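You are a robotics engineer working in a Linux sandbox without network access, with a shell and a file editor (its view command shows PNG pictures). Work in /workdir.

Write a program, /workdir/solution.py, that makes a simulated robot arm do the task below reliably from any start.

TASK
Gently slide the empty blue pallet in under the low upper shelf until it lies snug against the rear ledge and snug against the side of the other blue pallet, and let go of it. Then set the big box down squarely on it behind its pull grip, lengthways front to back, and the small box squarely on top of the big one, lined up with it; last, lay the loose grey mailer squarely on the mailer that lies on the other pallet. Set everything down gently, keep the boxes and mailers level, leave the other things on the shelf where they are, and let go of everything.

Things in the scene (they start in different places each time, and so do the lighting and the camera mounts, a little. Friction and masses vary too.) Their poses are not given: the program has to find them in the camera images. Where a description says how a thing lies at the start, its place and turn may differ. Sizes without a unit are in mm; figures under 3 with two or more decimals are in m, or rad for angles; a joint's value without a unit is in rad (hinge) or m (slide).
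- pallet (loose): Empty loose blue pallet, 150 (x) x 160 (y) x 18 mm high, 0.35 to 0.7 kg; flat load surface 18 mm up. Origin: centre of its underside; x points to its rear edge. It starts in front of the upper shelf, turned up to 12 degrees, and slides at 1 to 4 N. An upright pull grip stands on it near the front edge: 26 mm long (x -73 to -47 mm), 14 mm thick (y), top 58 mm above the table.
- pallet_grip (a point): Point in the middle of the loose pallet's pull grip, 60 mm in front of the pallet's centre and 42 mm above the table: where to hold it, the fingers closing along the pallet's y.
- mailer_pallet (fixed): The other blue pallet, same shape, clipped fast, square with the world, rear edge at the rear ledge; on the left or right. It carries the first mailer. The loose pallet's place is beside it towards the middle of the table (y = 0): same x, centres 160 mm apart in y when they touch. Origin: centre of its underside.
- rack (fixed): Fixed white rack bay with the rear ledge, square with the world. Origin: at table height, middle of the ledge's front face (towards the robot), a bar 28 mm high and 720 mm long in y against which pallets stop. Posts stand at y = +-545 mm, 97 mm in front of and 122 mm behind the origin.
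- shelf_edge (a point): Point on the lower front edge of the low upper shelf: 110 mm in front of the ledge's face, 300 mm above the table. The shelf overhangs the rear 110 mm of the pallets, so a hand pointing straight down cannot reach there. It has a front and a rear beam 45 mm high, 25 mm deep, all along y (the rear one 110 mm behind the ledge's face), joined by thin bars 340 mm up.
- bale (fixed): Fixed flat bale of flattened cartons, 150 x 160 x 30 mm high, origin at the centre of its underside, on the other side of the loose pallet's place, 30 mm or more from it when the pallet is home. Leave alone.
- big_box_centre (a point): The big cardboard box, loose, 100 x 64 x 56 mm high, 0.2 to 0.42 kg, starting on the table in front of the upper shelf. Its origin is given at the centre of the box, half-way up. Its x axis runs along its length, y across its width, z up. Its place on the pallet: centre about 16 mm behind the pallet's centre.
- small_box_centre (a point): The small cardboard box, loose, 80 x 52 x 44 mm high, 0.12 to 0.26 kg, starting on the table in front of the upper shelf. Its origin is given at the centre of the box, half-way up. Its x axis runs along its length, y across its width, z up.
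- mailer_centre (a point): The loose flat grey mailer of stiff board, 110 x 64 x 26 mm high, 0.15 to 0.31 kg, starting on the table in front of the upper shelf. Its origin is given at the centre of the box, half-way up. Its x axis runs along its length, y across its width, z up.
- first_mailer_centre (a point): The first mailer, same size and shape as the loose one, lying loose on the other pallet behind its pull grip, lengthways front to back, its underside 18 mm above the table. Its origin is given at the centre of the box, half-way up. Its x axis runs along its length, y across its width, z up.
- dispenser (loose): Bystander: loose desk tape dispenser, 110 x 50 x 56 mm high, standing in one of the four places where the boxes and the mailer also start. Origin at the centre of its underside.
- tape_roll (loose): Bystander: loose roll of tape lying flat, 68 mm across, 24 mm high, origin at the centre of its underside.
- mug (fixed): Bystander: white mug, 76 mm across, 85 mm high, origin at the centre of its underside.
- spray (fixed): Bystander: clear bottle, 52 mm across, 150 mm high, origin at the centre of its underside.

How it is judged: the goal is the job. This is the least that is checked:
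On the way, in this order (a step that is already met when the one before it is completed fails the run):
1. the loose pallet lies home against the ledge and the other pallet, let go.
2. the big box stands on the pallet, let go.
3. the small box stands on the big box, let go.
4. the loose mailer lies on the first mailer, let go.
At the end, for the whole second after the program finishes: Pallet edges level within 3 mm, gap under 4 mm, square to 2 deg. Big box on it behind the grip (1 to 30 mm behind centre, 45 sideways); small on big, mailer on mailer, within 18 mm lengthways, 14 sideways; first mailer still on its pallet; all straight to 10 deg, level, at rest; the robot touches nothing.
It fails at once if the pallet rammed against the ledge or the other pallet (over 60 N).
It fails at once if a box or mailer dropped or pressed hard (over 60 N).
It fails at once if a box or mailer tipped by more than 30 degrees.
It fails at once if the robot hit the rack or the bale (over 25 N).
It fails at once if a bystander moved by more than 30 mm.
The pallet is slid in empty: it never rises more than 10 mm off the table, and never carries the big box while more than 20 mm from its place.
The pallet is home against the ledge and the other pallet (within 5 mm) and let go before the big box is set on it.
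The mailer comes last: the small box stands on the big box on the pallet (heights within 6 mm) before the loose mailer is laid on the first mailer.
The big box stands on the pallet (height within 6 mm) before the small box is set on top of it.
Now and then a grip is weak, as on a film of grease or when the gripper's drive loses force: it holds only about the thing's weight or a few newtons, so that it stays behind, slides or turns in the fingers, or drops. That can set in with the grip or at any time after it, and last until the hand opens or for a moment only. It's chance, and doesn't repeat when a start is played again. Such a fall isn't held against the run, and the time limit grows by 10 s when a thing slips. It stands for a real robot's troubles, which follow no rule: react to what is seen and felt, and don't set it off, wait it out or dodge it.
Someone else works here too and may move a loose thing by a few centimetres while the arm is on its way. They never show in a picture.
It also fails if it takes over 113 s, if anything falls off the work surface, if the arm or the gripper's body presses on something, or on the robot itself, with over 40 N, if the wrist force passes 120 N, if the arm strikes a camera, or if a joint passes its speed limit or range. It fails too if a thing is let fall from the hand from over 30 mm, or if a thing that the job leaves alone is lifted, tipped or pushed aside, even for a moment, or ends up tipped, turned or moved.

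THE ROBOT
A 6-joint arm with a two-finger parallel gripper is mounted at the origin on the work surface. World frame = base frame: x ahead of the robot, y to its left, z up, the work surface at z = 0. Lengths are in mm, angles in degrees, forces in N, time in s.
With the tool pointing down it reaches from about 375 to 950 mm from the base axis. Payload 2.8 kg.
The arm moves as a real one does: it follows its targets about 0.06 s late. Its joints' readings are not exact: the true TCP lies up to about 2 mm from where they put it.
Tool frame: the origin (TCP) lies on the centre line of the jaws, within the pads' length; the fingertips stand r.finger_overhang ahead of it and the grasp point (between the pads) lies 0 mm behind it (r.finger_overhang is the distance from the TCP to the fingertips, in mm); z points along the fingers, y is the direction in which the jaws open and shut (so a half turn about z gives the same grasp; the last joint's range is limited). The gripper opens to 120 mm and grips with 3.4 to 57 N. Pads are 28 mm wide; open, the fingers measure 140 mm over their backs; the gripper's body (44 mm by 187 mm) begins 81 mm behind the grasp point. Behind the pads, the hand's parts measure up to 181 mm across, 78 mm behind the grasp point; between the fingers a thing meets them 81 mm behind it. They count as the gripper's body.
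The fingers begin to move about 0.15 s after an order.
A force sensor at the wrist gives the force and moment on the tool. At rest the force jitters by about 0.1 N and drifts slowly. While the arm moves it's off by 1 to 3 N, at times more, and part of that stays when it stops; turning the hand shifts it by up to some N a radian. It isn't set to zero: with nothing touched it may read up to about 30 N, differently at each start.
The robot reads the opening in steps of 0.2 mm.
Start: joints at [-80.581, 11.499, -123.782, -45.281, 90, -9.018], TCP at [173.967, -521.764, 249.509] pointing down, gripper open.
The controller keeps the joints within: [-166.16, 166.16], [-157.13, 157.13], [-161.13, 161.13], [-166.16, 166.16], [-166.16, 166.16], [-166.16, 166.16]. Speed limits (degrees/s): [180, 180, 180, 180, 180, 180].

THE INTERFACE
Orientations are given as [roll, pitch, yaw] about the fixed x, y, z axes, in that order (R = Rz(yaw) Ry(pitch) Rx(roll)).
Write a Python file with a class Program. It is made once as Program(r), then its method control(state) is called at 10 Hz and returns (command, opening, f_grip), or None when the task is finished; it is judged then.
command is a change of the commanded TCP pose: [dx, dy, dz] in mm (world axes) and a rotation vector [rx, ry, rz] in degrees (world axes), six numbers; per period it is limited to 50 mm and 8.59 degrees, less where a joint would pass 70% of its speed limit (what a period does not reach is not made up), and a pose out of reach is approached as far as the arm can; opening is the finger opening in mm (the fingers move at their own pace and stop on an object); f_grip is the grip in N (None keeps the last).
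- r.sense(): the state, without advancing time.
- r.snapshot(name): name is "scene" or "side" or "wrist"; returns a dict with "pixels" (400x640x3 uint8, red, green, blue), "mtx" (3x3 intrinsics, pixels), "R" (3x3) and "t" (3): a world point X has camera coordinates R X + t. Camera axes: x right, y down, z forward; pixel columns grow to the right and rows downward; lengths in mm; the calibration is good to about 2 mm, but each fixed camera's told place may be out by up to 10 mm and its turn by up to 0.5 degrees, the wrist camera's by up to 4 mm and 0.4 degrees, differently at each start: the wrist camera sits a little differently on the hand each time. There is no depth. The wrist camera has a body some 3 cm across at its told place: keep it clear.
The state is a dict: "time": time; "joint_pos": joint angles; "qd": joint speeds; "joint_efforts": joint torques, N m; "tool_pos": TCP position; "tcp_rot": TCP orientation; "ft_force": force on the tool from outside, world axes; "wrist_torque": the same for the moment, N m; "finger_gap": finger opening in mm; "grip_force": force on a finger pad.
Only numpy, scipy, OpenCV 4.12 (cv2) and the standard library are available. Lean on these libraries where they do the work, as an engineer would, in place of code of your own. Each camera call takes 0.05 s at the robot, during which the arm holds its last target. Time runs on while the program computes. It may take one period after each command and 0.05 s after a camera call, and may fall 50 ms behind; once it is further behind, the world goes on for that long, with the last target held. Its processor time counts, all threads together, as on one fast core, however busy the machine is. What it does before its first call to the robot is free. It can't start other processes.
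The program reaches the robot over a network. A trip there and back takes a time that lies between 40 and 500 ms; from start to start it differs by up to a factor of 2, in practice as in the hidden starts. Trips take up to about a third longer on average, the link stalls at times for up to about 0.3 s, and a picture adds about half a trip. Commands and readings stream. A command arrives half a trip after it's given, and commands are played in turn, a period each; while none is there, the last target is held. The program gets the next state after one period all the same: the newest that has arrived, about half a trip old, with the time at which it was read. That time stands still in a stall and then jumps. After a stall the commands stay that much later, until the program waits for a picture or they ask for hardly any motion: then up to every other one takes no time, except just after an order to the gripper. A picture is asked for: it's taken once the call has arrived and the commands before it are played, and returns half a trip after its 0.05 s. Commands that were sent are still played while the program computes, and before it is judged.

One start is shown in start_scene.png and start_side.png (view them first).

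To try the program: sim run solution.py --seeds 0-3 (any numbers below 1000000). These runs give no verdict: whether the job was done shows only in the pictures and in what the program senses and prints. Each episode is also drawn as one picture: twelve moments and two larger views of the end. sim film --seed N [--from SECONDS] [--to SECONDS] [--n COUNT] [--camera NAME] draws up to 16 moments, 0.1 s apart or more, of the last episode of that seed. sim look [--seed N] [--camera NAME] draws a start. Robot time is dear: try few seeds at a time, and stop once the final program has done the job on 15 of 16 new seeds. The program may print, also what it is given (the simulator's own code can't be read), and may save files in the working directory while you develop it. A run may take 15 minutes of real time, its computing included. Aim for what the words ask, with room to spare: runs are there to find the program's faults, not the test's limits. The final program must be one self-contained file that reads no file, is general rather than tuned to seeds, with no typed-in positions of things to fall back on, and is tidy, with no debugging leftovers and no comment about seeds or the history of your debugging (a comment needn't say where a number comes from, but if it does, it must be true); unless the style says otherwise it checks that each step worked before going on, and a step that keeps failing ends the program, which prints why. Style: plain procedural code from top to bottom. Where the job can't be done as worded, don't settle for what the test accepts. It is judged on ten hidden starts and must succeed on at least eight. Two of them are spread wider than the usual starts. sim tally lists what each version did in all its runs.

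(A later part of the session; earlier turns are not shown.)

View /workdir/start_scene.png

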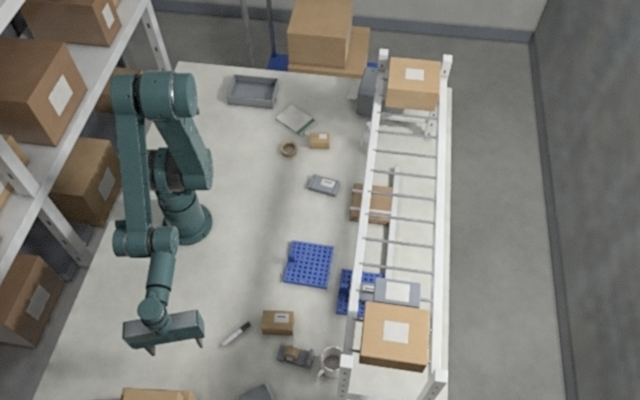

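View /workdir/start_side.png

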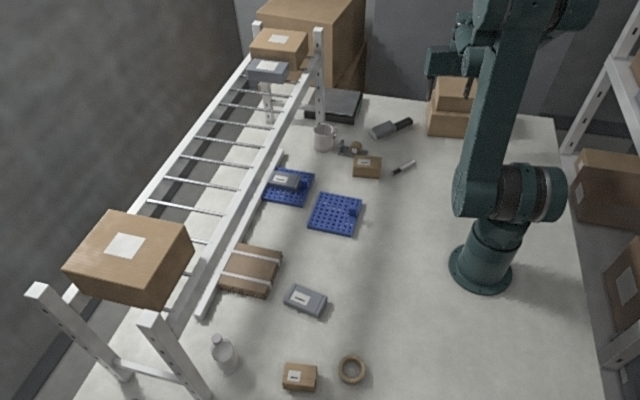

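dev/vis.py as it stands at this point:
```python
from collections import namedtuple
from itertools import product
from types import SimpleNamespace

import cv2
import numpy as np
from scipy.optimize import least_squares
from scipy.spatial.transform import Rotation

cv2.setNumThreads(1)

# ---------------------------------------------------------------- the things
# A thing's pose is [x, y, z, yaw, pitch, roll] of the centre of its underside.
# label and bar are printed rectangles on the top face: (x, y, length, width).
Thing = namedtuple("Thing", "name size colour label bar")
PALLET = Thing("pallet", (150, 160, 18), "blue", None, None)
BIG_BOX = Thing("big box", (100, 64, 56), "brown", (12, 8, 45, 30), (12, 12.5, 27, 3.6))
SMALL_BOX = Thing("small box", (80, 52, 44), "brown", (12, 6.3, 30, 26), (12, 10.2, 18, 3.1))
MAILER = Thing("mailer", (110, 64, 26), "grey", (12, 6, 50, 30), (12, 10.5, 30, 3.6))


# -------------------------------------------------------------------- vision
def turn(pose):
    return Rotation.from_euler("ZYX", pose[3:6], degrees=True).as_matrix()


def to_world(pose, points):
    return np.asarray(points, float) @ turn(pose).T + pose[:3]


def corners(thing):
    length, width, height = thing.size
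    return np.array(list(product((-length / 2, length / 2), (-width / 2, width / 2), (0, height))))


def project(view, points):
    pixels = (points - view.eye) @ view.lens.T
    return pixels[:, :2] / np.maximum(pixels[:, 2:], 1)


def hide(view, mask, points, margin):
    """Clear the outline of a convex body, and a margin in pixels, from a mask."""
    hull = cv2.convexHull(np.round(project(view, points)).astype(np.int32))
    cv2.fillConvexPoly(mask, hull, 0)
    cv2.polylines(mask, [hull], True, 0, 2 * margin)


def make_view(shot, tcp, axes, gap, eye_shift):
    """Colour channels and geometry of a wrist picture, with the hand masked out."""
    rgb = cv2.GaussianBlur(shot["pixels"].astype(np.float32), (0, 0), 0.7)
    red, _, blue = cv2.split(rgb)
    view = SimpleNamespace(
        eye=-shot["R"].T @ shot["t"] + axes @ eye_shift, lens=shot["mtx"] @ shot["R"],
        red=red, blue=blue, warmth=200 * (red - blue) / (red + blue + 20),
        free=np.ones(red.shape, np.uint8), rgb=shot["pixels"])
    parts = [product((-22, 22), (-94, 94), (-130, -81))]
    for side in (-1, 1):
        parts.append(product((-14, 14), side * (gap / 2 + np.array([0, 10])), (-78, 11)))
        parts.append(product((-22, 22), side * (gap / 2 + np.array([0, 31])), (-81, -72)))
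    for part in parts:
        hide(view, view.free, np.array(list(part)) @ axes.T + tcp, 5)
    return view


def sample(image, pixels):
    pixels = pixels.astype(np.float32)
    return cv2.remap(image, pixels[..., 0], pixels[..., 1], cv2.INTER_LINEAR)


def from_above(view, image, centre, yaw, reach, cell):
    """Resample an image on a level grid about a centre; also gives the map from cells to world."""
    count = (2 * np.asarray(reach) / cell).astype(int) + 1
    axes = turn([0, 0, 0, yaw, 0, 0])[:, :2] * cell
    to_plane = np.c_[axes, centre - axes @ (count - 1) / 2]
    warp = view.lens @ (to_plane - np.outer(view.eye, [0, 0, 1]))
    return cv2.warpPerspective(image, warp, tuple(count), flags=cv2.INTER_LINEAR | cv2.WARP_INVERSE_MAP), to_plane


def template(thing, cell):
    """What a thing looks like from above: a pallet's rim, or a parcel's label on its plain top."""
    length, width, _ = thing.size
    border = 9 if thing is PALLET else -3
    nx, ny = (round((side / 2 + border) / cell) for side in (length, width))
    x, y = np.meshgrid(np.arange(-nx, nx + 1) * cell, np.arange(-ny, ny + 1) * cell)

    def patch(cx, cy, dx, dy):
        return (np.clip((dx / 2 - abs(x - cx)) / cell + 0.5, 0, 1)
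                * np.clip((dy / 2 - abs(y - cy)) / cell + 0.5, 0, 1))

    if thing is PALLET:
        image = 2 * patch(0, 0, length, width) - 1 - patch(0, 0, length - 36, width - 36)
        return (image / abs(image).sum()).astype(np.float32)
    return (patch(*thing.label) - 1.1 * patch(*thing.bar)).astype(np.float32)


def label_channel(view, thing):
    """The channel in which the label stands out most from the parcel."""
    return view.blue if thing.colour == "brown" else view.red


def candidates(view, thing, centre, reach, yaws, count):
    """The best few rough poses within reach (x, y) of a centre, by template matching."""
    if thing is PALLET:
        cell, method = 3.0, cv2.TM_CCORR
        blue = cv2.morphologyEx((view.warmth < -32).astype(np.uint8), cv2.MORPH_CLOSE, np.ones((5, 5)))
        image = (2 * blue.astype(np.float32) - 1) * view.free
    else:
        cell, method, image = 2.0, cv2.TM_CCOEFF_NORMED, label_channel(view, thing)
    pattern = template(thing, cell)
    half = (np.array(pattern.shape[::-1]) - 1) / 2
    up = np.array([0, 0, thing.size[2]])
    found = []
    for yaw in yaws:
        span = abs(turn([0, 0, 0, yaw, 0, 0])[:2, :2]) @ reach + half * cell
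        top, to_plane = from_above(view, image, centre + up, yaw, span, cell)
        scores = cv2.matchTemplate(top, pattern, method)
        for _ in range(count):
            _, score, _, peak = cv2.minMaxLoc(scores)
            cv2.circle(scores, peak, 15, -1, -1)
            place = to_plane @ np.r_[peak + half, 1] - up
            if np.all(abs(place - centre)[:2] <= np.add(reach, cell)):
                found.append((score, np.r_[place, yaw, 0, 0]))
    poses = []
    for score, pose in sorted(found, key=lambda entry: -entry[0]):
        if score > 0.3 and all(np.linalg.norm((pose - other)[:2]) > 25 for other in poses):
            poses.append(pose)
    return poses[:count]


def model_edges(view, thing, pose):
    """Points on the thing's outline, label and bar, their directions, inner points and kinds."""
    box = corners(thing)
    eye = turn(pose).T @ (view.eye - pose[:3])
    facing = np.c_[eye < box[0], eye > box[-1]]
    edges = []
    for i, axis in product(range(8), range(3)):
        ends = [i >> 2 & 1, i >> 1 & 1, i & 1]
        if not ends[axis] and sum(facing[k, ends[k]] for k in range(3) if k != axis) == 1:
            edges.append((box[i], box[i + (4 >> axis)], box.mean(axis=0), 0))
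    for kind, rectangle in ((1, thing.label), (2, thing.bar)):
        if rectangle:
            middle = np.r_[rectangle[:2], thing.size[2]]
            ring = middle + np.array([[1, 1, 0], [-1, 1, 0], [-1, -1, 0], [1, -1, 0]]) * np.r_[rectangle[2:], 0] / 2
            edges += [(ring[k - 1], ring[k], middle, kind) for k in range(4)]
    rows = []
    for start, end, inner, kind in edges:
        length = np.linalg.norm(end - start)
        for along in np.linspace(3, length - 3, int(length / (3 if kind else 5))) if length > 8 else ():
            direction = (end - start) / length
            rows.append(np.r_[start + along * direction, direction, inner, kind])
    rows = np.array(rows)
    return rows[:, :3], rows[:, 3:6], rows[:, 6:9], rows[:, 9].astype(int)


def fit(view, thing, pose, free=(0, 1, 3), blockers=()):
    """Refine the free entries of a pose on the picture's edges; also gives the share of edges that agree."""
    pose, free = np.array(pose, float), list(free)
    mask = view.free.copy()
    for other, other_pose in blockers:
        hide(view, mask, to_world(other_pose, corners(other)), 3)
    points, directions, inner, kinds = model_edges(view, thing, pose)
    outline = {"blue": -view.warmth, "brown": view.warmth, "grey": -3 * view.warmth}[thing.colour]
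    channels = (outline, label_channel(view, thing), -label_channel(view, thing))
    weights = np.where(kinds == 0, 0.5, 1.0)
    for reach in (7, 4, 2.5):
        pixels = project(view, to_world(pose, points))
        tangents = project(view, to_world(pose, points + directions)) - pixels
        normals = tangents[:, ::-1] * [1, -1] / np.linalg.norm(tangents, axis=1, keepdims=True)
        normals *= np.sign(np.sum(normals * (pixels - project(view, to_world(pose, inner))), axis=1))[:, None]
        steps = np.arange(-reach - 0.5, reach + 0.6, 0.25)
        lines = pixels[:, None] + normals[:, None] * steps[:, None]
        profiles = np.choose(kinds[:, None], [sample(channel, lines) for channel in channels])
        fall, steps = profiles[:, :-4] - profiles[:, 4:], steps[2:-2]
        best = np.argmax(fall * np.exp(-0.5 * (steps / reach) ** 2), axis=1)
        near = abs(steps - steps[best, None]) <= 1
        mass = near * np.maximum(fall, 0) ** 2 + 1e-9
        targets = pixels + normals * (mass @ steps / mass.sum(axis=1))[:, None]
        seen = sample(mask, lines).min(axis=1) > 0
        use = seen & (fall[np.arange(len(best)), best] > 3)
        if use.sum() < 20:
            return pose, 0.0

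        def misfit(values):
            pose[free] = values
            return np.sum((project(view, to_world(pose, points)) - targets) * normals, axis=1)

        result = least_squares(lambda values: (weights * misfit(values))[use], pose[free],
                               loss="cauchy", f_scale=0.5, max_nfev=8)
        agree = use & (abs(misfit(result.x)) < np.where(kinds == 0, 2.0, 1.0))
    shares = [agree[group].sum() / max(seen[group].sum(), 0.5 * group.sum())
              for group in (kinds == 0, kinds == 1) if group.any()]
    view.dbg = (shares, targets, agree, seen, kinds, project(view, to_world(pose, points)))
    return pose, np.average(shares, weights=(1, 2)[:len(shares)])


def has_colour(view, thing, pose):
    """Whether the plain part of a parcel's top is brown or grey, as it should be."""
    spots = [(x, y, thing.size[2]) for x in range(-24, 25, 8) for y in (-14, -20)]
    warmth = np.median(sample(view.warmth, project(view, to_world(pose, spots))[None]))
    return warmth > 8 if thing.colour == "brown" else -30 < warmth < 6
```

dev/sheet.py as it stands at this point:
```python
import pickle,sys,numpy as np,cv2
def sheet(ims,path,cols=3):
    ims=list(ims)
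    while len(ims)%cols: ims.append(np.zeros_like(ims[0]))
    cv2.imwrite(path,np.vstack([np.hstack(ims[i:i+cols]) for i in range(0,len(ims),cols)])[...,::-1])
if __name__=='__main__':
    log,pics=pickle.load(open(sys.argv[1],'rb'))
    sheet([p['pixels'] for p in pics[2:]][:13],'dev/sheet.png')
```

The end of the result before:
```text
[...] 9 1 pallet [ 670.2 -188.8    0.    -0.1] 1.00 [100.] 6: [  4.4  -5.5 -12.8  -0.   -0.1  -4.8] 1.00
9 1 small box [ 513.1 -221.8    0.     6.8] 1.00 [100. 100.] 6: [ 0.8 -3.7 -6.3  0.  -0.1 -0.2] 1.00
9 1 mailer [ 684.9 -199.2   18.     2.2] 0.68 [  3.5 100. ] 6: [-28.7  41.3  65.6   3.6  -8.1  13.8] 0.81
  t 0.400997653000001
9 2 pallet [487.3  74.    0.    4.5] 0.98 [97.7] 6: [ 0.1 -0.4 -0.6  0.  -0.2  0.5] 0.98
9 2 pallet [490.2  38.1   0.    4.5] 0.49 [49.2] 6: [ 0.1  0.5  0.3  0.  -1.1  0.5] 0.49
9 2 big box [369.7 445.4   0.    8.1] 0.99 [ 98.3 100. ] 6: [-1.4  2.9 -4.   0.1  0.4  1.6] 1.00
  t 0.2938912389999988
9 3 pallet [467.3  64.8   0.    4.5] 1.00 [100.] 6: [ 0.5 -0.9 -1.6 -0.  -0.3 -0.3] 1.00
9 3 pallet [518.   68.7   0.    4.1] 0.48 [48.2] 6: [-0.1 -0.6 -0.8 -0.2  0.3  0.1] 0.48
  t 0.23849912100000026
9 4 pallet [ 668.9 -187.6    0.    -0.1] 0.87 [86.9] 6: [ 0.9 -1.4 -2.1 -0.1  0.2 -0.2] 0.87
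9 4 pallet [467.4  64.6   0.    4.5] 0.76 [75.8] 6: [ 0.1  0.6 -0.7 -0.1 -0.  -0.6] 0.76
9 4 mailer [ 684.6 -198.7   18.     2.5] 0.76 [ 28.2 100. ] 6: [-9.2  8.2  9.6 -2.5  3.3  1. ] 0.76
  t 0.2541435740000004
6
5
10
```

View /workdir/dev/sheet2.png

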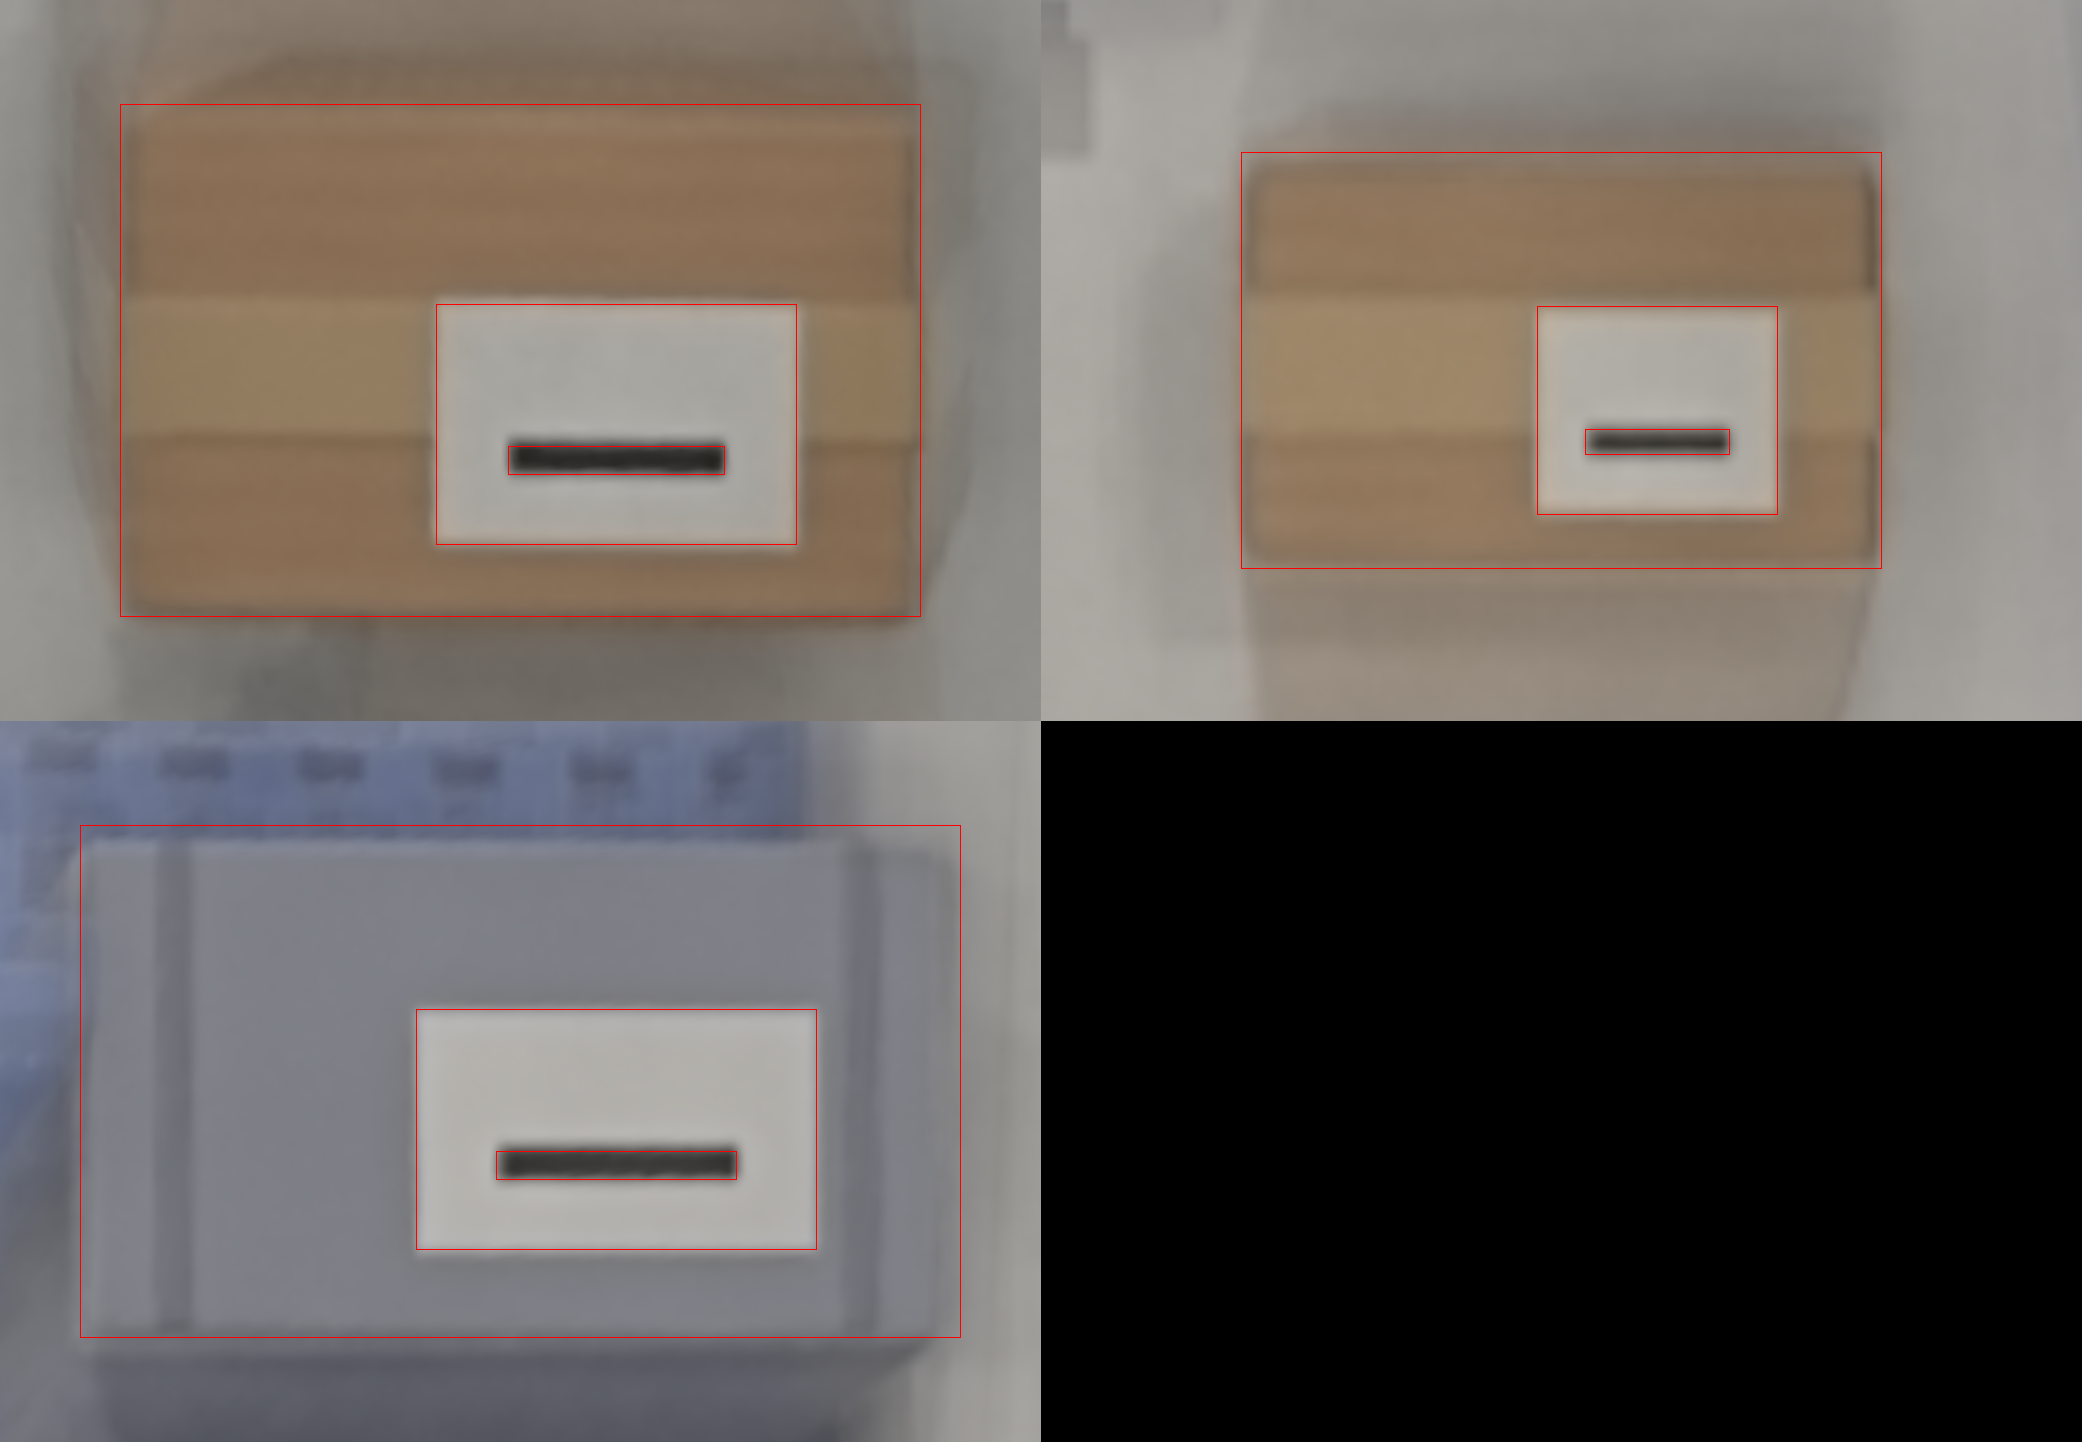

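```bash
cd /workdir; python3 - <<'E'
v=open('dev/vis.py').read()
v=v.replace('''(12, 8, 45, 30), (12, 12.5, 27, 3.6)''','(12, 7, 45, 30), (12, 11.5, 27, 3.6)').replace('(12, 6.3, 30, 26), (12, 10.2, 18, 3.1)','(12, 5.7, 30, 26), (12, 9.6, 18, 3.1)').replace('(12, 6, 50, 30), (12, 10.5, 30, 3.6)','(12, 5, 50, 30), (12, 9.5, 30, 3.6)')
v=v.replace(', rgb=shot["pixels"])',')').replace('''    view.dbg = (shares, targets, agree, seen, kinds, project(view, to_world(pose, points)))\n''','')
v=v.replace('''    box = corners(thing)
    eye =''','''    rounding = 0.5 if thing is PALLET else 3.0
    middle = np.array([0, 0, thing.size[2] / 2])
    box = corners(thing) - rounding * np.sign(corners(thing) - middle)
    eye =''').replace('''            edges.append((box[i], box[i + (4 >> axis)], box.mean(axis=0), 0))
''','''            start, end = box[i], box[i + (4 >> axis)]
            outward = np.cross(end - start, start - eye)
            outward *= rounding * np.sign(outward @ (start - middle)) / np.linalg.norm(outward)
            edges.append((start + outward, end + outward, middle, 0))
''')
v=v.replace('''steps[2:-2]
''','''steps[2:-2]
        if thing.colour == "grey":  # bluer than the table, but less blue than a pallet
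            fall[kinds == 0] = abs(fall[kinds == 0])
''')
head='''"""Slide the empty pallet home under the shelf, stack the boxes on it and the mailer on the mailer.

Everything is found with the wrist camera, by fitting models to the picture's edges; contacts are
found by feel. The job is a generator that yields one command per control period.
Lengths are in mm, angles in degrees, forces in N.
"""
'''
consts='''
GRIP_POINT = (-60, 0, 42)   # the pull grip, in the pallet's frame
GRIP_WIDTH = 14
BOX_SETBACK = 16            # the big box's centre behind the pallet's centre
SHELF_OVERHANG = 110        # the shelf's edge in front of the ledge
SHELF_HEIGHT = 300

# ------------------------------------------------------------------ the robot
# A hand pose is [x, y, z, yaw, tilt]: tilt leans the fingers forward from straight down.
PERIOD = 0.1
SHOULDER_HEIGHT, SIDE_OFFSET, UPPER_ARM, FOREARM, WRIST_LINK, HAND = 329.9, 86.2, 419.3, 369.0, 200.0, 229.1
CAMERA = np.array([70.7, -14.7, -151.0])   # in the tool frame
WRIST_RADIUS = 33
SHELF_TILTS = (32, 30)      # tilts at which the wrist stays clear of the shelf
LOW_TILTS = (24, 16, 8)     # for parcels too near the robot for those
TRAVEL_Z = 125              # the empty hand's height between things
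UNDER_SHELF_Z = 103         # the highest the TCP goes under the shelf
CARRY_Z = 70                # a carried parcel's underside: above the grips and the other things
PALLET_FORCE, PARCEL_FORCE = 15, 25
TRIES = 5


class Retry(Exception):
    """A step went wrong in a way that another try may put right."""


class GiveUp(Exception):
    """The job cannot be finished."""

'''
v=v.replace('\n\n# -------------------------------------------------------------------- vision',consts+'\n# -------------------------------------------------------------------- vision')
rest='''

def find(view, thing, centre, reach, yaws, blockers=()):
    """The best-fitting level pose of a thing near a centre and its quality, or (None, 0)."""
    best = None, 0.0
    for rough in candidates(view, thing, np.array(centre[:3], float), np.array(reach), yaws, 2):
        pose, quality = fit(view, thing, rough, blockers=blockers)
        if quality > max(best[1], 0.6) and (thing is PALLET or has_colour(view, thing, pose)):
            best = pose, quality
        if best[1] > 0.9:
            break
    return best


def find_near(view, thing, pose, blockers=()):
    """A thing's pose, given that it is within a few centimetres of where it was; None if it isn't."""
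    return find(view, thing, pose, (50, 50), pose[3] + np.arange(-24, 25, 4), blockers)[0]


def offset(pose, target):
    """How far a pose is from a target: lengthways, sideways, in height and in yaw (modulo a half turn)."""
    return np.r_[turn(target).T @ (pose - target)[:3], (pose[3] - target[3] + 90) % 180 - 90]


# -------------------------------------------------------------------- motion
def hand_rotation(hand):
    return Rotation.from_euler("xyz", [180, -hand[4], hand[3]], degrees=True)


def joint_angles(hand):
    """Joints 1 to 4 and (roughly) joint 6 for a hand pose, and joint 4's distance from the base axis."""
    axis = hand_rotation(hand).as_matrix()[:, 2]
    wrist = hand[:3] - HAND * axis
    base = np.arctan2(wrist[1], wrist[0]) - np.arcsin(min(1, SIDE_OFFSET / np.hypot(*wrist[:2])))
    outward = np.array([np.cos(base), np.sin(base), 0])
    lean = np.arctan2(axis @ outward, -axis[2])
    out = wrist @ outward - WRIST_LINK * np.cos(lean)
    up = wrist[2] - WRIST_LINK * np.sin(lean) - SHOULDER_HEIGHT
    elbow = np.arccos(np.clip((out**2 + up**2 - UPPER_ARM**2 - FOREARM**2) / (2 * UPPER_ARM * FOREARM), -1, 1))
    shoulder = np.arctan2(out, up) - np.arctan2(FOREARM * np.sin(elbow), UPPER_ARM + FOREARM * np.cos(elbow))
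    angles = np.degrees([base, shoulder, -elbow, np.pi / 2 - lean - shoulder - elbow, base])
    return angles - [0, 0, 0, 0, hand[3]], out


def reachable(hand, ledge):
    """Whether a hand pose keeps the joints in range and the camera and wrist clear of the shelf."""
    angles, out = joint_angles(hand)
    if angles[2] < -157 or angles[3] < -162 or abs(angles[4]) > 155 or out < 125:
        return False
    bodies = [(CAMERA, 27)] + [((0, 0, -back), WRIST_RADIUS + 10) for back in range(150, 260, 20)]
    for centre, radius in bodies:
        x, _, z = hand[:3] + hand_rotation(hand).apply(centre)
        if np.hypot(max(ledge - SHELF_OVERHANG - x, 0), max(SHELF_HEIGHT - z, 0)) < radius:
            return False
    return True


def command(arm, hand):
    """Send one period's command, towards a hand pose, and watch for a thing leaving the fingers."""
    rotation = hand_rotation(hand)
    change = np.r_[hand[:3] - arm.hand[:3], (rotation * arm.rotation.inv()).as_rotvec(degrees=True)]
    arm.hand, arm.rotation = np.array(hand, float), rotation
    yield change
    if arm.held_width and arm.state["finger_gap"] < arm.held_width - 6:
        arm.held_width, arm.lost_at = 0, arm.state["tool_pos"].copy()
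        for share in (0.6, 0.25):
            yield from command(arm, arm.hand + share * np.r_[change[:3], 0, 0])
        raise Retry("it left the fingers")


def adopt_reading(arm):
    """Take the pose that the resting arm reads as the commanded one."""
    _, pitch, yaw = arm.state["tcp_rot"]
    arm.hand = np.r_[arm.state["tool_pos"], yaw, -pitch]
    arm.rotation = Rotation.from_euler("xyz", arm.state["tcp_rot"], degrees=True)


def plan(start, waypoints, speed, stretch):
    """One hand pose per period through the waypoints, with smooth, slightly overlapping legs."""
    legs = np.diff([start, *waypoints], axis=0)
    lengths = np.linalg.norm(legs[:, :3], axis=1)
    times = stretch * np.max([1.57 * lengths / speed, np.sqrt(2 * lengths / speed),
                              abs(legs[:, 3:]).max(axis=1) / 45, np.full(len(legs), 0.15)], axis=0)
    starts = np.r_[0, np.cumsum(times[:-1] - 0.3 * np.minimum(times[:-1], times[1:]))]
    end = starts[-1] + times[-1]
    clock = np.linspace(0, end, int(np.ceil(end / PERIOD)) + 1)
    return start + (1 - np.cos(np.pi * np.clip((clock[:, None] - starts) / times, 0, 1))) / 2 @ legs


def move(arm, *waypoints, speed=400, max_force=None):
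    """Move through hand poses, slowly enough for the joints; with max_force, back out on a bump."""
    path = plan(arm.hand, waypoints, speed, 1.0)
    fastest = abs(np.diff([joint_angles(hand)[0] for hand in path], axis=0)).max() / PERIOD
    if fastest > 105:
        path = plan(arm.hand, waypoints, speed, fastest / 105)
    start_force = arm.state["ft_force"].copy()
    for hand in path[1:]:
        yield from command(arm, hand)
        if max_force and np.linalg.norm(arm.state["ft_force"] - start_force) > max_force:
            yield from move(arm, path[0], speed=speed)
            raise Retry("the hand bumped into something")


def settle(arm):
    """Wait until the arm has played its commands and come to rest."""
    for _ in range(15):
        before = arm.state
        yield from command(arm, arm.hand)
        if (arm.state["time"] > before["time"] and np.linalg.norm(arm.state["tool_pos"] - arm.hand[:3]) < 2.5
                and np.linalg.norm(arm.state["tool_pos"] - before["tool_pos"]) < 0.3):
            return


def creep(arm, direction, distance, force):
    """Edge along a direction until it pushes back; tells whether it did within the distance.

    The command never leads the reading by more than a little, whatever the network does."""
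    yield from settle(arm)
    direction = np.array(direction, float)
    zero, origin = arm.state["ft_force"].copy(), arm.state["tool_pos"].copy()
    start, sent = arm.hand.copy(), 0.0
    for _ in range(int(4 * distance) + 10):
        reached = (arm.state["tool_pos"] - origin) @ direction
        if (zero - arm.state["ft_force"]) @ direction > force:
            yield from command(arm, start + np.r_[direction, 0, 0] * min(sent, reached + 0.2))
            return True
        if reached > distance - 0.3:
            break
        sent = max(sent, min(sent + 0.7, reached + 1.8, distance))
        yield from command(arm, start + np.r_[direction, 0, 0] * sent)
    return False


def close_on(arm, width, force):
    """Close the fingers and check that they hold something of the given width."""
    arm.opening, arm.force = 0, force
    start = arm.state["finger_gap"]
    for _ in range(20):
        before = arm.state
        yield from command(arm, arm.hand)
        gap = arm.state["finger_gap"]
        if arm.state["time"] > before["time"] and gap < start - 3 and abs(gap - before["finger_gap"]) < 0.3:
            break
    if abs(gap - width) > 4:
        yield from open_to(arm, start)
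        raise Retry(f"the fingers closed to {gap:.0f} mm, not {width} mm")
    arm.held_width = width


def open_to(arm, opening):
    arm.held_width, arm.opening = 0, opening
    for _ in range(15):
        if arm.state["finger_gap"] > opening - 4:
            return
        yield from command(arm, arm.hand)


def look(arm):
    """Take a wrist picture once the arm has reached its commanded pose."""
    yield from command(arm, arm.hand)
    shot = arm.robot.snapshot("wrist")
    arm.state = arm.robot.sense()
    return make_view(shot, arm.hand[:3], arm.rotation.as_matrix(), arm.state["finger_gap"], arm.eye_shift)


def shifted(hand, forward=0.0, z=None):
    """A hand pose moved along its heading and, if z is given, to that height."""
    yaw = np.radians(hand[3])
    return np.r_[hand[:2] + forward * np.array([np.cos(yaw), np.sin(yaw)]), hand[2] if z is None else z, hand[3:]]


def way_out(arm, cell):
    """Waypoints that bring the hand up and out from under the shelf, to travelling height."""
    hand, points = arm.hand, []
    depth = hand[0] - cell.front
    if depth > 1:
        points.append(shifted(hand, z=min(UNDER_SHELF_Z, hand[2] + 60)))
        hand = shifted(points[0], -depth / max(np.cos(np.radians(hand[3])), 0.5))
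        points.append(hand)
    return points + [shifted(hand, z=max(hand[2], TRAVEL_Z))]


def way_across(start, end):
    """Waypoints between two hand poses that keep off the robot's base and the far-out bystanders."""
    points = []
    for near, far in ((start, end), (end, start)):
        if abs(near[1]) > 300 and abs(far[1] - near[1]) > 150 and near[0] < far[0]:
            share = (abs(near[1]) - 270) / abs(far[1] - near[1])
            points.append(np.r_[near[0], (near + min(share, 0.7) * (far - near))[1:]])
    if start[1] * end[1] < 0 and min(start[0], end[0]) < 500:
        middle = start + (end - start) * start[1] / (start[1] - end[1])
        if middle[0] < 500 and min(abs(start[1]), abs(end[1])) > 80:
            points.append(np.r_[500, middle[1:]])
    return sorted(points, key=lambda point: abs(point[1] - start[1])) + [end]


def travel(arm, cell, hand):
    """Bring the empty hand to a pose, over the things on the table."""
    if np.linalg.norm((hand - arm.hand)[:2]) < 15 and abs(hand[3] - arm.hand[3]) < 8:
        yield from move(arm, hand)
        return
    out = way_out(arm, cell)
    over = shifted(hand, z=max(hand[2], TRAVEL_Z))
    if hand[0] > cell.front:
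        over[0] = cell.front
        way_in = [shifted(over, z=hand[2]), hand]
    else:
        way_in = [hand]
    yield from move(arm, *out, *way_across(out[-1], over), *way_in)


# ------------------------------------------------------------- finding things
def survey(arm, cell):
    """Look over the table for the parcels, then under the shelf for the two pallets."""
    arm.opening = 0
    seen = {}
    for number, y in enumerate((-330, 330, 200, -200, -460, 460)):
        if number >= 2 and len(seen) == 3:
            break
        yield from move(arm, [410, y, 300, 0, 6], speed=550)
        if number == 0:
            for _ in range(5):
                yield from command(arm, arm.hand)
            arm.robot.snapshot("wrist")
            arm.state = arm.robot.sense()
            adopt_reading(arm)
        view = yield from look(arm)
        for thing in (BIG_BOX, SMALL_BOX, MAILER):
            if seen.get(thing, 0) < 0.9:
                yaws = np.arange(-40, 41, 8) if number < 2 else np.arange(-88, 89, 8)
                pose, quality = find(view, thing, (470, y, 0), (160, 300), yaws)
                if quality > max(seen.get(thing, 0), 0.7):
                    seen[thing], cell.poses[thing] = quality, pose
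    if len(seen) < 3:
        raise GiveUp("not every parcel can be seen on the table")

    for y in (0, 90, -90):
        yield from move(arm, [480, y, 240, 0, 22], speed=550)
        view = yield from look(arm)
        rough = candidates(view, PALLET, np.array([570., 0, 0]), np.array([190, 270]), np.arange(-16, 17, 4), 5)
        pallets = [fit(view, PALLET, pose) for pose in rough]
        pallets = [pose for pose, quality in sorted(pallets, key=lambda entry: -entry[1]) if quality > 0.65]
        pallets = pallets[:1] + [pose for pose in pallets if np.linalg.norm((pose - pallets[0])[:2]) > 140][:1]
        if len(pallets) == 2:
            cell.poses[PALLET], fixed = sorted(pallets, key=lambda pose: pose[0])
            set_home(cell, fixed)
            return
    raise GiveUp("the two pallets cannot be seen")


def set_home(cell, fixed):
    """Work out the ledge and the loose pallet's place from the fixed pallet's pose."""
    cell.fixed = np.r_[fixed[:2], 0, 0, 0, 0]
    cell.side = np.sign(fixed[1])
    cell.home = cell.fixed - [0, cell.side * PALLET.size[1], 0, 0, 0, 0]
    cell.ledge = fixed[0] + PALLET.size[0] / 2
    cell.front = cell.ledge - SHELF_OVERHANG - 70   # up to this x the hand is free to rise


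def recover(arm, cell, thing):
    """Search for a thing that is not where it was last seen, on whatever it may have landed."""
    x, y = cell.poses[thing][:2]
    levels = (0,) if thing is PALLET else (0, 18, 44, 74)
    yaws = np.arange(-36, 37, 4) if thing is PALLET else np.arange(-180, 180, 10)
    for aside, height in ((0, 170), (110, 200), (-110, 200), (-y, 260)):
        hand = np.array([np.clip(x - 70, 470, cell.front - 30), y + aside, height, 0, 24 if x > 500 else 12])
        yield from travel(arm, cell, hand)
        view = yield from look(arm)
        best, best_quality = None, 0.7
        for level in levels:
            if level and x < cell.ledge - 260:
                break
            for rough in candidates(view, thing, np.array([x, y, level]), np.array([130, 150]), yaws, 2):
                pose, quality = fit(view, thing, rough, (0, 1, 3))
                if thing is not PALLET:
                    pose, quality = fit(view, thing, fit(view, thing, pose, (0, 1, 2, 3))[0], range(6))
                other = cell.fixed if thing is PALLET else cell.first_mailer
                if thing in (PALLET, MAILER) and np.all(abs(pose - other)[:3] < (25, 25, 12)):
                    continue
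                if quality > best_quality and pose[2] > -15 and (thing is PALLET or has_colour(view, thing, pose)):
                    best, best_quality = pose, quality
        if best is not None:
            cell.poses[thing] = seat(view, thing, best)
            return
    raise GiveUp(f"the {thing.name} cannot be found lying face up")


def seat(view, thing, pose):
    """Put a freely fitted pose level on the surface it lies on, unless it leans on something."""
    for level in sorted((0, 18, 30, 44, 56, 74), key=lambda z: abs(z - pose[2]))[:2]:
        top = to_world(pose, [(0, 0, thing.size[2])])[0]
        top += (top - view.eye) * (level + thing.size[2] - top[2]) / (top - view.eye)[2]
        level_pose, quality = fit(view, thing, np.r_[top[:2], level, pose[3], 0, 0])
        if quality > fit(view, thing, pose, range(6))[1] - 0.08 and abs(level - pose[2]) < 12:
            return level_pose
    return pose


# ------------------------------------------------------------------ grasping
def grasp_poses(cell, thing, pose):
    """The hand pose that grips a thing, and the one just short of it from which it is checked."""
    yaw = (pose[3] + 90) % 180 - 90
    if thing is PALLET:
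        point = to_world(pose, [GRIP_POINT])[0]
        tilts, back = (30, 15) if point[0] > cell.front - 40 else (15, 8), 90
    else:
        point = to_world(pose, [(0, 0, 28 if thing is BIG_BOX else 20.5)])[0]
        tilts, back = SHELF_TILTS + LOW_TILTS, 70
    for tilt in tilts:
        grasp = np.r_[point, yaw, tilt]
        ready = shifted(grasp, -back * np.sin(np.radians(tilt)), point[2] + back * np.cos(np.radians(tilt)))
        if ready[0] > cell.front + 15:
            ready = shifted(grasp, -100, UNDER_SHELF_Z)
        lifted = grasp if thing is PALLET else shifted(grasp, z=UNDER_SHELF_Z)
        if all(reachable(hand, cell.ledge) for hand in (grasp, ready, lifted)):
            return grasp, ready
    raise GiveUp(f"the {thing.name} lies out of the hand's reach")


def grasp_thing(arm, cell, thing):
    """Go to a thing, see that it is still there, and close the fingers on it."""
    width, play = (GRIP_WIDTH, 36) if thing is PALLET else (thing.size[1], 18)
    blockers = [(PALLET, cell.fixed)] if thing is PALLET else []
    for _ in range(TRIES):
        expected = cell.poses[thing]
        arm.opening = max(arm.opening, width + play) if arm.hand[0] > cell.front else width + play
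        yield from travel(arm, cell, grasp_poses(cell, thing, expected)[1])
        arm.opening = width + play
        view = yield from look(arm)
        if expected[4:].any():
            pose, quality = fit(view, thing, fit(view, thing, expected, range(6))[0], range(6))
            pose = seat(view, thing, pose) if quality > 0.6 else None
        else:
            pose = find_near(view, thing, expected, blockers)
        if pose is None:
            yield from recover(arm, cell, thing)
            continue
        cell.poses[thing] = pose
        if np.all(abs(offset(pose, expected)) < (10, 10, 8, 6)):
            break
    else:
        raise GiveUp(f"the {thing.name} is never where it was last seen")
    grasp, ready = grasp_poses(cell, thing, pose)
    above = shifted(grasp, -(ready[2] - grasp[2]) * np.tan(np.radians(grasp[4])), ready[2])
    yield from move(arm, ready, above, grasp, speed=130, max_force=15)
    yield from close_on(arm, width, PALLET_FORCE if thing is PALLET else PARCEL_FORCE)
    along = turn([0, 0, 0, grasp[3], 0, 0]).T @ (pose[:3] - grasp[:3])
    arm.in_hand = np.r_[along[0], 0, along[2], pose[3] - grasp[3], pose[4], 0]


def held_pose(arm):
    """The held thing's pose in the world."""
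    return np.r_[to_world(np.r_[arm.hand[:4], 0, 0], [arm.in_hand[:3]])[0], arm.in_hand[3:] + [arm.hand[3], 0, 0]]


def hand_for(arm, pose):
    """The hand pose that puts the held thing at a pose (x, y, z, yaw)."""
    return np.r_[pose[:3] - turn([0, 0, 0, pose[3], 0, 0]) @ arm.in_hand[:3], pose[3], arm.hand[4]]


def note_held(arm, pose):
    """Record where the held thing was seen in the hand."""
    along = turn([0, 0, 0, arm.hand[3], 0, 0]).T @ (pose[:3] - arm.hand[:3])
    arm.in_hand = np.r_[along[0], 0, along[2], arm.in_hand[3], pose[4], 0]


# ---------------------------------------------------------------- the pallet
def calibrate(arm, cell):
    """Correct the camera's place with the gripped pallet, which is centred in the jaws and flat on the table."""
    view = yield from look(arm)
    pose, quality = fit(view, PALLET, held_pose(arm))
    pose, quality = fit(view, PALLET, pose, (0, 1, 2, 3))
    across = arm.rotation.as_matrix()[:, 1]
    error = across * (across @ (to_world(pose, [GRIP_POINT])[0] - arm.hand[:3])) + [0, 0, pose[2]]
    if quality > 0.8 and np.linalg.norm(error) < 7:
        arm.eye_shift = arm.eye_shift - arm.rotation.inv().apply(error)
        note_held(arm, pose - np.r_[error, 0, 0, 0])
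        set_home(cell, cell.fixed - np.r_[error[:2], 0, 0, 0, 0])
        arm.calibrated = True


def slide_home(arm, cell):
    """Slide the gripped pallet into its slot, then by feel to the ledge and the other pallet."""
    pose = held_pose(arm)
    lane = cell.home[1] - cell.side * 14
    mouth = cell.home[0] - PALLET.size[0] - 12
    if pose[0] < mouth + 30:
        rear = to_world(pose, corners(PALLET))[:, 0].max()
        x = min(pose[0] - max(rear - PALLET.size[0] / 2 - mouth, 0) / 2, mouth)
        yield from move(arm, hand_for(arm, [x, pose[1], 0, 0]), hand_for(arm, [x, lane, 0, 0]), speed=110)
        view = yield from look(arm)
        seen = find_near(view, PALLET, held_pose(arm), [(PALLET, cell.fixed)])
        if seen is None or np.any(abs(offset(seen, held_pose(arm))) > (7, 6, 5, 4)):
            raise Retry("it slipped in the fingers")
        note_held(arm, seen)
        yield from move(arm, hand_for(arm, [cell.home[0] - 30, lane, 0, 0]), speed=110, max_force=25)
    yield from move(arm, hand_for(arm, cell.home[:4] - [6, cell.side * 6, 0, 0]), speed=60, max_force=25)
    for direction, distance in (((1, 0, 0), 13), ((0, cell.side, 0), 13)):
        yield from creep(arm, direction, distance, 7)


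def pallet_is_home(arm, cell):
    """Look at both pallets from in front of the shelf."""
    yield from travel(arm, cell, np.array([cell.front - 45, cell.home[1] + cell.side * 60, 135, 0, 30]))
    view = yield from look(arm)
    pose = find_near(view, PALLET, cell.poses[PALLET], [(PALLET, cell.fixed)])
    if pose is None:
        return False
    cell.poses[PALLET] = pose
    fixed, quality = fit(view, PALLET, cell.fixed, (0, 1), [(PALLET, pose)])
    if quality > 0.6:
        set_home(cell, fixed)
    first = find_near(view, MAILER, cell.fixed + [BOX_SETBACK, 0, PALLET.size[2], 0, 0, 0])
    if first is not None:
        cell.first_mailer = first
    error = offset(pose, cell.home)
    print(f"pallet: {error[0]:+.1f} mm lengthways, {error[1]:+.1f} mm sideways, {error[3]:+.1f} deg from home")
    return np.all(abs(error) < (1.8, 2.2, 1, 1.2))


def place_pallet(arm, cell):
    for _ in range(TRIES):
        try:
            yield from grasp_thing(arm, cell, PALLET)
            if not arm.calibrated:
                yield from calibrate(arm, cell)
            yield from slide_home(arm, cell)
            pushed = True
        except Retry as trouble:
            print(f"pallet: {trouble}")
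            pushed = False
        if arm.opening == 0:
            cell.poses[PALLET] = held_pose(arm)
            yield from open_to(arm, GRIP_WIDTH + 36)
        if pushed and (yield from pallet_is_home(arm, cell)):
            return
    raise GiveUp("the pallet does not go home")


# --------------------------------------------------------------- the parcels
def still_held(arm, view, thing):
    """See how the parcel sits in the hand now; tells whether it is still level and has not slid."""
    expected = held_pose(arm)
    best, best_quality = None, 0.6
    starts = [expected]
    for pitch, drop in product((0, 12, -12, 24, -24), (0, 8, 16)):
        tipped = np.r_[expected[:4], expected[4] + pitch, 0]
        tipped[:3] = arm.hand[:3] + turn(tipped) @ turn(expected).T @ (expected - np.r_[arm.hand[:3], 0, 0, 0])[:3]
        starts.append(tipped - [0, 0, drop, 0, 0, 0])
    for start in starts:
        pose, quality = fit(view, thing, start, (0, 1, 2, 4))
        if quality > best_quality:
            best, best_quality = pose, quality
        if best_quality > 0.85:
            break
    if best is None:
        return False
    slide = offset(best, expected)
    note_held(arm, best)
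    sag = -best[2] + arm.hand[2] - (28 if thing is BIG_BOX else 20.5)
    return abs(slide[0]) < 6 and sag < 4.5 and abs(best[4]) < 4.5


def set_down(arm, cell, thing, level):
    """Lower the parcel by feel onto a surface at the given height, and let go."""
    lowest = to_world(held_pose(arm), corners(thing))[:, 2].min()
    touch = arm.hand[2] - (lowest - level)
    floor = level + 19.5   # any lower and the fingertips would meet the surface
    yield from move(arm, shifted(arm.hand, z=min(arm.hand[2], max(touch + 4, floor))), speed=130, max_force=12)
    landed = yield from creep(arm, (0, 0, -1), max(arm.hand[2] - min(touch - 4, floor), 1), 4)
    cell.poses[thing] = np.r_[held_pose(arm)[:2], level, held_pose(arm)[3], 0, 0]
    yield from open_to(arm, thing.size[1] + 18)
    return landed


def park(arm, cell, thing):
    """Set the parcel down, square, in the lane that the pallet has left free."""
    spot = hand_for(arm, [cell.home[0] - PALLET.size[0] - 5, cell.home[1], 0, 0])
    spot[2] = arm.hand[2]
    yield from move(arm, *way_across(arm.hand, spot), speed=300)
    view = yield from look(arm)
    still_held(arm, view, thing)
    yield from set_down(arm, cell, thing, 0)


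def target_for(cell, thing):
    """Where a parcel belongs, going by where its support was last seen."""
    if thing is BIG_BOX:
        return cell.home + [BOX_SETBACK, 0, PALLET.size[2], 0, 0, 0]
    support, pose = (BIG_BOX, cell.poses[BIG_BOX]) if thing is SMALL_BOX else (MAILER, cell.first_mailer)
    target = np.r_[pose[:2], pose[2] + support.size[2], (pose[3] + 90) % 180 - 90, 0, 0]
    if thing is MAILER:   # keep its front end clear of the other pallet's grip
        target[0] = max(target[0], cell.fixed[0] + 13)
    return target


def in_place(cell, thing):
    error = offset(cell.poses[thing], target_for(cell, thing))
    return np.all(abs(error) < (7, 6, 3, 4)) and not cell.poses[thing][4:].any()


def check_support(cell, view, thing, held):
    """Look again at what the parcel is to stand on; tells whether that is in order."""
    blockers = [(thing, held)]
    if thing is BIG_BOX:
        pose, quality = fit(view, PALLET, cell.home, blockers=blockers + [(PALLET, cell.fixed)])
        return quality > 0.5 and np.all(abs(offset(pose, cell.home)) < 4)
    if thing is SMALL_BOX:
        pose = find_near(view, BIG_BOX, cell.poses[BIG_BOX], blockers)
        if pose is not None:
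            cell.poses[BIG_BOX] = pose
        return pose is not None and np.all(abs(offset(pose, target_for(cell, BIG_BOX))) < (10, 15, 3, 6))
    pose = find_near(view, MAILER, cell.first_mailer, blockers)
    if pose is not None:
        cell.first_mailer = pose
    return pose is not None


def carry_in(arm, cell, thing):
    """Take the gripped parcel to its place and set it down; False if its support is not in order."""
    level = cell.poses[thing][2]
    height = min(UNDER_SHELF_Z, max(CARRY_Z, target_for(cell, thing)[2] + 8) - arm.in_hand[2])
    yield from move(arm, shifted(arm.hand, z=height), speed=200)
    view = yield from look(arm)
    if not still_held(arm, view, thing) and not cell.poses[thing][4:].any():
        yield from set_down(arm, cell, thing, level)
        raise Retry("it slipped on lifting")
    if arm.hand[0] > cell.front:
        yield from move(arm, *way_out(arm, cell)[:-1], speed=250)
    if arm.hand[4] < min(SHELF_TILTS) or cell.poses[thing][4:].any():
        yield from park(arm, cell, thing)
        raise Retry("moved to where it can be gripped for the shelf")

    outside = shifted(hand_for(arm, target_for(cell, thing)[:4]), -135, height)
    yield from move(arm, *way_across(arm.hand, outside), speed=300)
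    view = yield from look(arm)
    if not still_held(arm, view, thing):
        yield from park(arm, cell, thing)
        raise Retry("it slipped on the way")
    if not check_support(cell, view, thing, held_pose(arm)):
        yield from park(arm, cell, thing)
        return False

    target = target_for(cell, thing)
    over = shifted(hand_for(arm, target[:4]), z=height)
    yield from move(arm, shifted(over, -110), over, speed=200, max_force=15)
    view = yield from look(arm)
    still_held(arm, view, thing)
    yield from move(arm, shifted(hand_for(arm, target[:4]), z=height), speed=100)
    yield from set_down(arm, cell, thing, target[2])
    return True


def place_parcel(arm, cell, thing):
    """Bring a parcel to its place and see that it lies there; False if its support is not in order."""
    for _ in range(TRIES + 1):
        arm.lost_at = None
        try:
            yield from grasp_thing(arm, cell, thing)
            if not (yield from carry_in(arm, cell, thing)):
                return False
            yield from move(arm, *way_out(arm, cell)[:-1], speed=300)
            view = yield from look(arm)
            pose = find_near(view, thing, cell.poses[thing])
            if pose is None:
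                yield from recover(arm, cell, thing)
            else:
                cell.poses[thing] = pose
        except Retry as trouble:
            print(f"{thing.name}: {trouble}")
            if arm.lost_at is not None:
                cell.poses[thing] = np.r_[arm.lost_at[:2], 0, 0, 0, 0]
            elif arm.held_width:
                cell.poses[thing] = held_pose(arm)
            else:
                continue
            yield from open_to(arm, thing.size[1] + 18)
            yield from recover(arm, cell, thing)
        error = offset(cell.poses[thing], target_for(cell, thing))
        print(f"{thing.name}: {error[0]:+.1f} mm lengthways, {error[1]:+.1f} mm sideways, "
              f"{error[3]:+.1f} deg from its place")
        if in_place(cell, thing):
            return True
    raise GiveUp(f"the {thing.name} does not get to its place")


# ------------------------------------------------------------------- the job
def job(arm):
    cell = SimpleNamespace(poses={})
    try:
        yield from survey(arm, cell)
        cell.first_mailer = cell.fixed + [BOX_SETBACK, 0, PALLET.size[2], 0, 0, 0]
        order, step, setbacks = (PALLET, BIG_BOX, SMALL_BOX, MAILER), 0, 0
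        while step < len(order):
            if order[step] is PALLET:
                yield from place_pallet(arm, cell)
            elif not (yield from place_parcel(arm, cell, order[step])):
                setbacks += 1
                if setbacks > 2:
                    raise GiveUp(f"what the {order[step].name} goes on is not in its place")
                if order[step] is not MAILER:
                    step -= 1
                continue
            step += 1
        print(f"done after {arm.state['time']:.0f} s")
    except GiveUp as reason:
        print(f"stopped: {reason}")


class Program:
    def __init__(self, r):
        self.arm = SimpleNamespace(robot=r, state=r.sense(), opening=120, force=PARCEL_FORCE, held_width=0,
                                   in_hand=None, lost_at=None, eye_shift=np.zeros(3), calibrated=False)
        adopt_reading(self.arm)
        self.commands = job(self.arm)

    def control(self, state):
        self.arm.state = state
        change = next(self.commands, None)
        return None if change is None else (change, self.arm.opening, self.arm.force)
'''
open('solution.py','w').write(head+v+rest)
E
cat > dev/tail.py <<'E'


import pickle as _pk, time as _tm, sys as _sys
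np.set_printoptions(precision=1,suppress=True,linewidth=170)
_L=dict(log=[],pics=[],ev=[]); _A=[None]
def _ev(*a): _L['ev'].append((round(_A[0].state['time'],2),)+a)
_mv=make_view
def make_view(shot,*a):
    _L['pics'].append((_A[0].state['time'],shot,a)); return _mv(shot,*a)
_fit=fit
def fit(view,thing,pose,free=(0,1,3),blockers=()):
    r=_fit(view,thing,pose,free,blockers); _ev('fit',len(_L['pics'])-1,thing.name,tuple(free),np.array(pose),r[0].copy(),round(r[1],2)); return r
_P=Program
class Program(_P):
    def __init__(s,r):
        _P.__init__(s,r); _A[0]=s.arm; s.f='dev/log_%d.pkl'%(_tm.time()*10%1e7); print(s.f)
    def control(s,st):
        try: o=_P.control(s,st)
        except BaseException:
            _pk.dump(_L,open(s.f,'wb')); raise
        g=s.commands; n=[]
        while g is not None and g.gi_frame is not None: n.append(g.gi_code.co_name); g=g.gi_yieldfrom
        _L['log'].append((st,s.arm.hand.copy(),s.arm.opening,'/'.join(n[1:-1])))
        if o is None or (st['time']>111 and len(_L['log'])%5==0): _pk.dump(_L,open(s.f,'wb'))
        return o
E
cat > dev/go.sh <<'E'
cd /workdir; cat solution.py dev/tail.py > dev/run.py; sim run dev/run.py --seeds $1
E
cat > dev/show.py <<'E'
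import sys,pickle,numpy as np,cv2; sys.path[:0]=['.','dev']
import solution as S
from sheet import sheet
np.set_printoptions(precision=1,suppress=True,linewidth=190)
L=pickle.load(open(sys.argv[1],'rb')); mode=sys.argv[2]
if 'p' in mode:
    last=None
    for st,h,o,n in L['log']:
        if n!=last: print('%.1f'%st['time'],n,h,'F',st['ft_force'],'gap %.1f %.1f'%(st['finger_gap'],st['grip_force'])); last=n
if 'f' in mode:
    for e in L['ev']:
        if e[-1]>.5: print(e[0],e[2],e[3],len(e[4]),e[6],'d',e[6]-e[5],e[7])
if 't' in mode:
    for st,h,o,n in L['log']:
        if float(sys.argv[3])<=st['time']<=float(sys.argv[4]): print('%.2f'%st['time'],n[-28:],h,st['tool_pos']-h[:3],'F',st['ft_force'],'gap %.1f %.1f'%(st['finger_gap'],st['grip_force']))
if 'i' in mode:
    ims=[]; T={t.name:t for t in (S.PALLET,S.BIG_BOX,S.SMALL_BOX,S.MAILER)}
    for k,(t,shot,a) in enumerate(L['pics']):
        if len(sys.argv)>3 and not float(sys.argv[3])<=t<=float(sys.argv[4]): continue
        v=S.make_view(shot,*a); im=shot['pixels'].copy()
        cv2.drawContours(im,cv2.findContours(v.free,cv2.RETR_LIST,cv2.CHAIN_APPROX_NONE)[0],-1,(255,255,0),1)
        for e in L['ev']:
            if e[2]==k and e[-1]>.6:
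                for p in S.project(v,S.to_world(e[6],S.model_edges(v,T[e[3]],e[6])[0])): cv2.circle(im,tuple(np.round(p).astype(int)),1,(0,255,0),-1)
        cv2.putText(im,'%d t=%.1f'%(k,t),(5,390),0,.8,(255,255,255),2); ims.append(im)
    sheet(ims,'dev/sheet.png',4 if len(ims)>12 else 3)
E
bash dev/go.sh 1
```

```text
seed 1: ran (38.14 s, 1.02 s of it while the program computed)
  peaks (forces smoothed over 0.04 s; joint_speed as a share of its limit): {'wrist_N': 5.21, 'joint_speed': 0.42}
  printed:
    dev/log_2165237.pkl
    pallet: it slipped in the fingers
    pallet: it slipped in the fingers
    pallet: it slipped in the fingers
    pallet: it slipped in the fingers
    pallet: it slipped in the fingers
    stopped: the pallet does not go home
seed 1 drawn, picture: /workdir/pics/film_8_1.png
1 run
```

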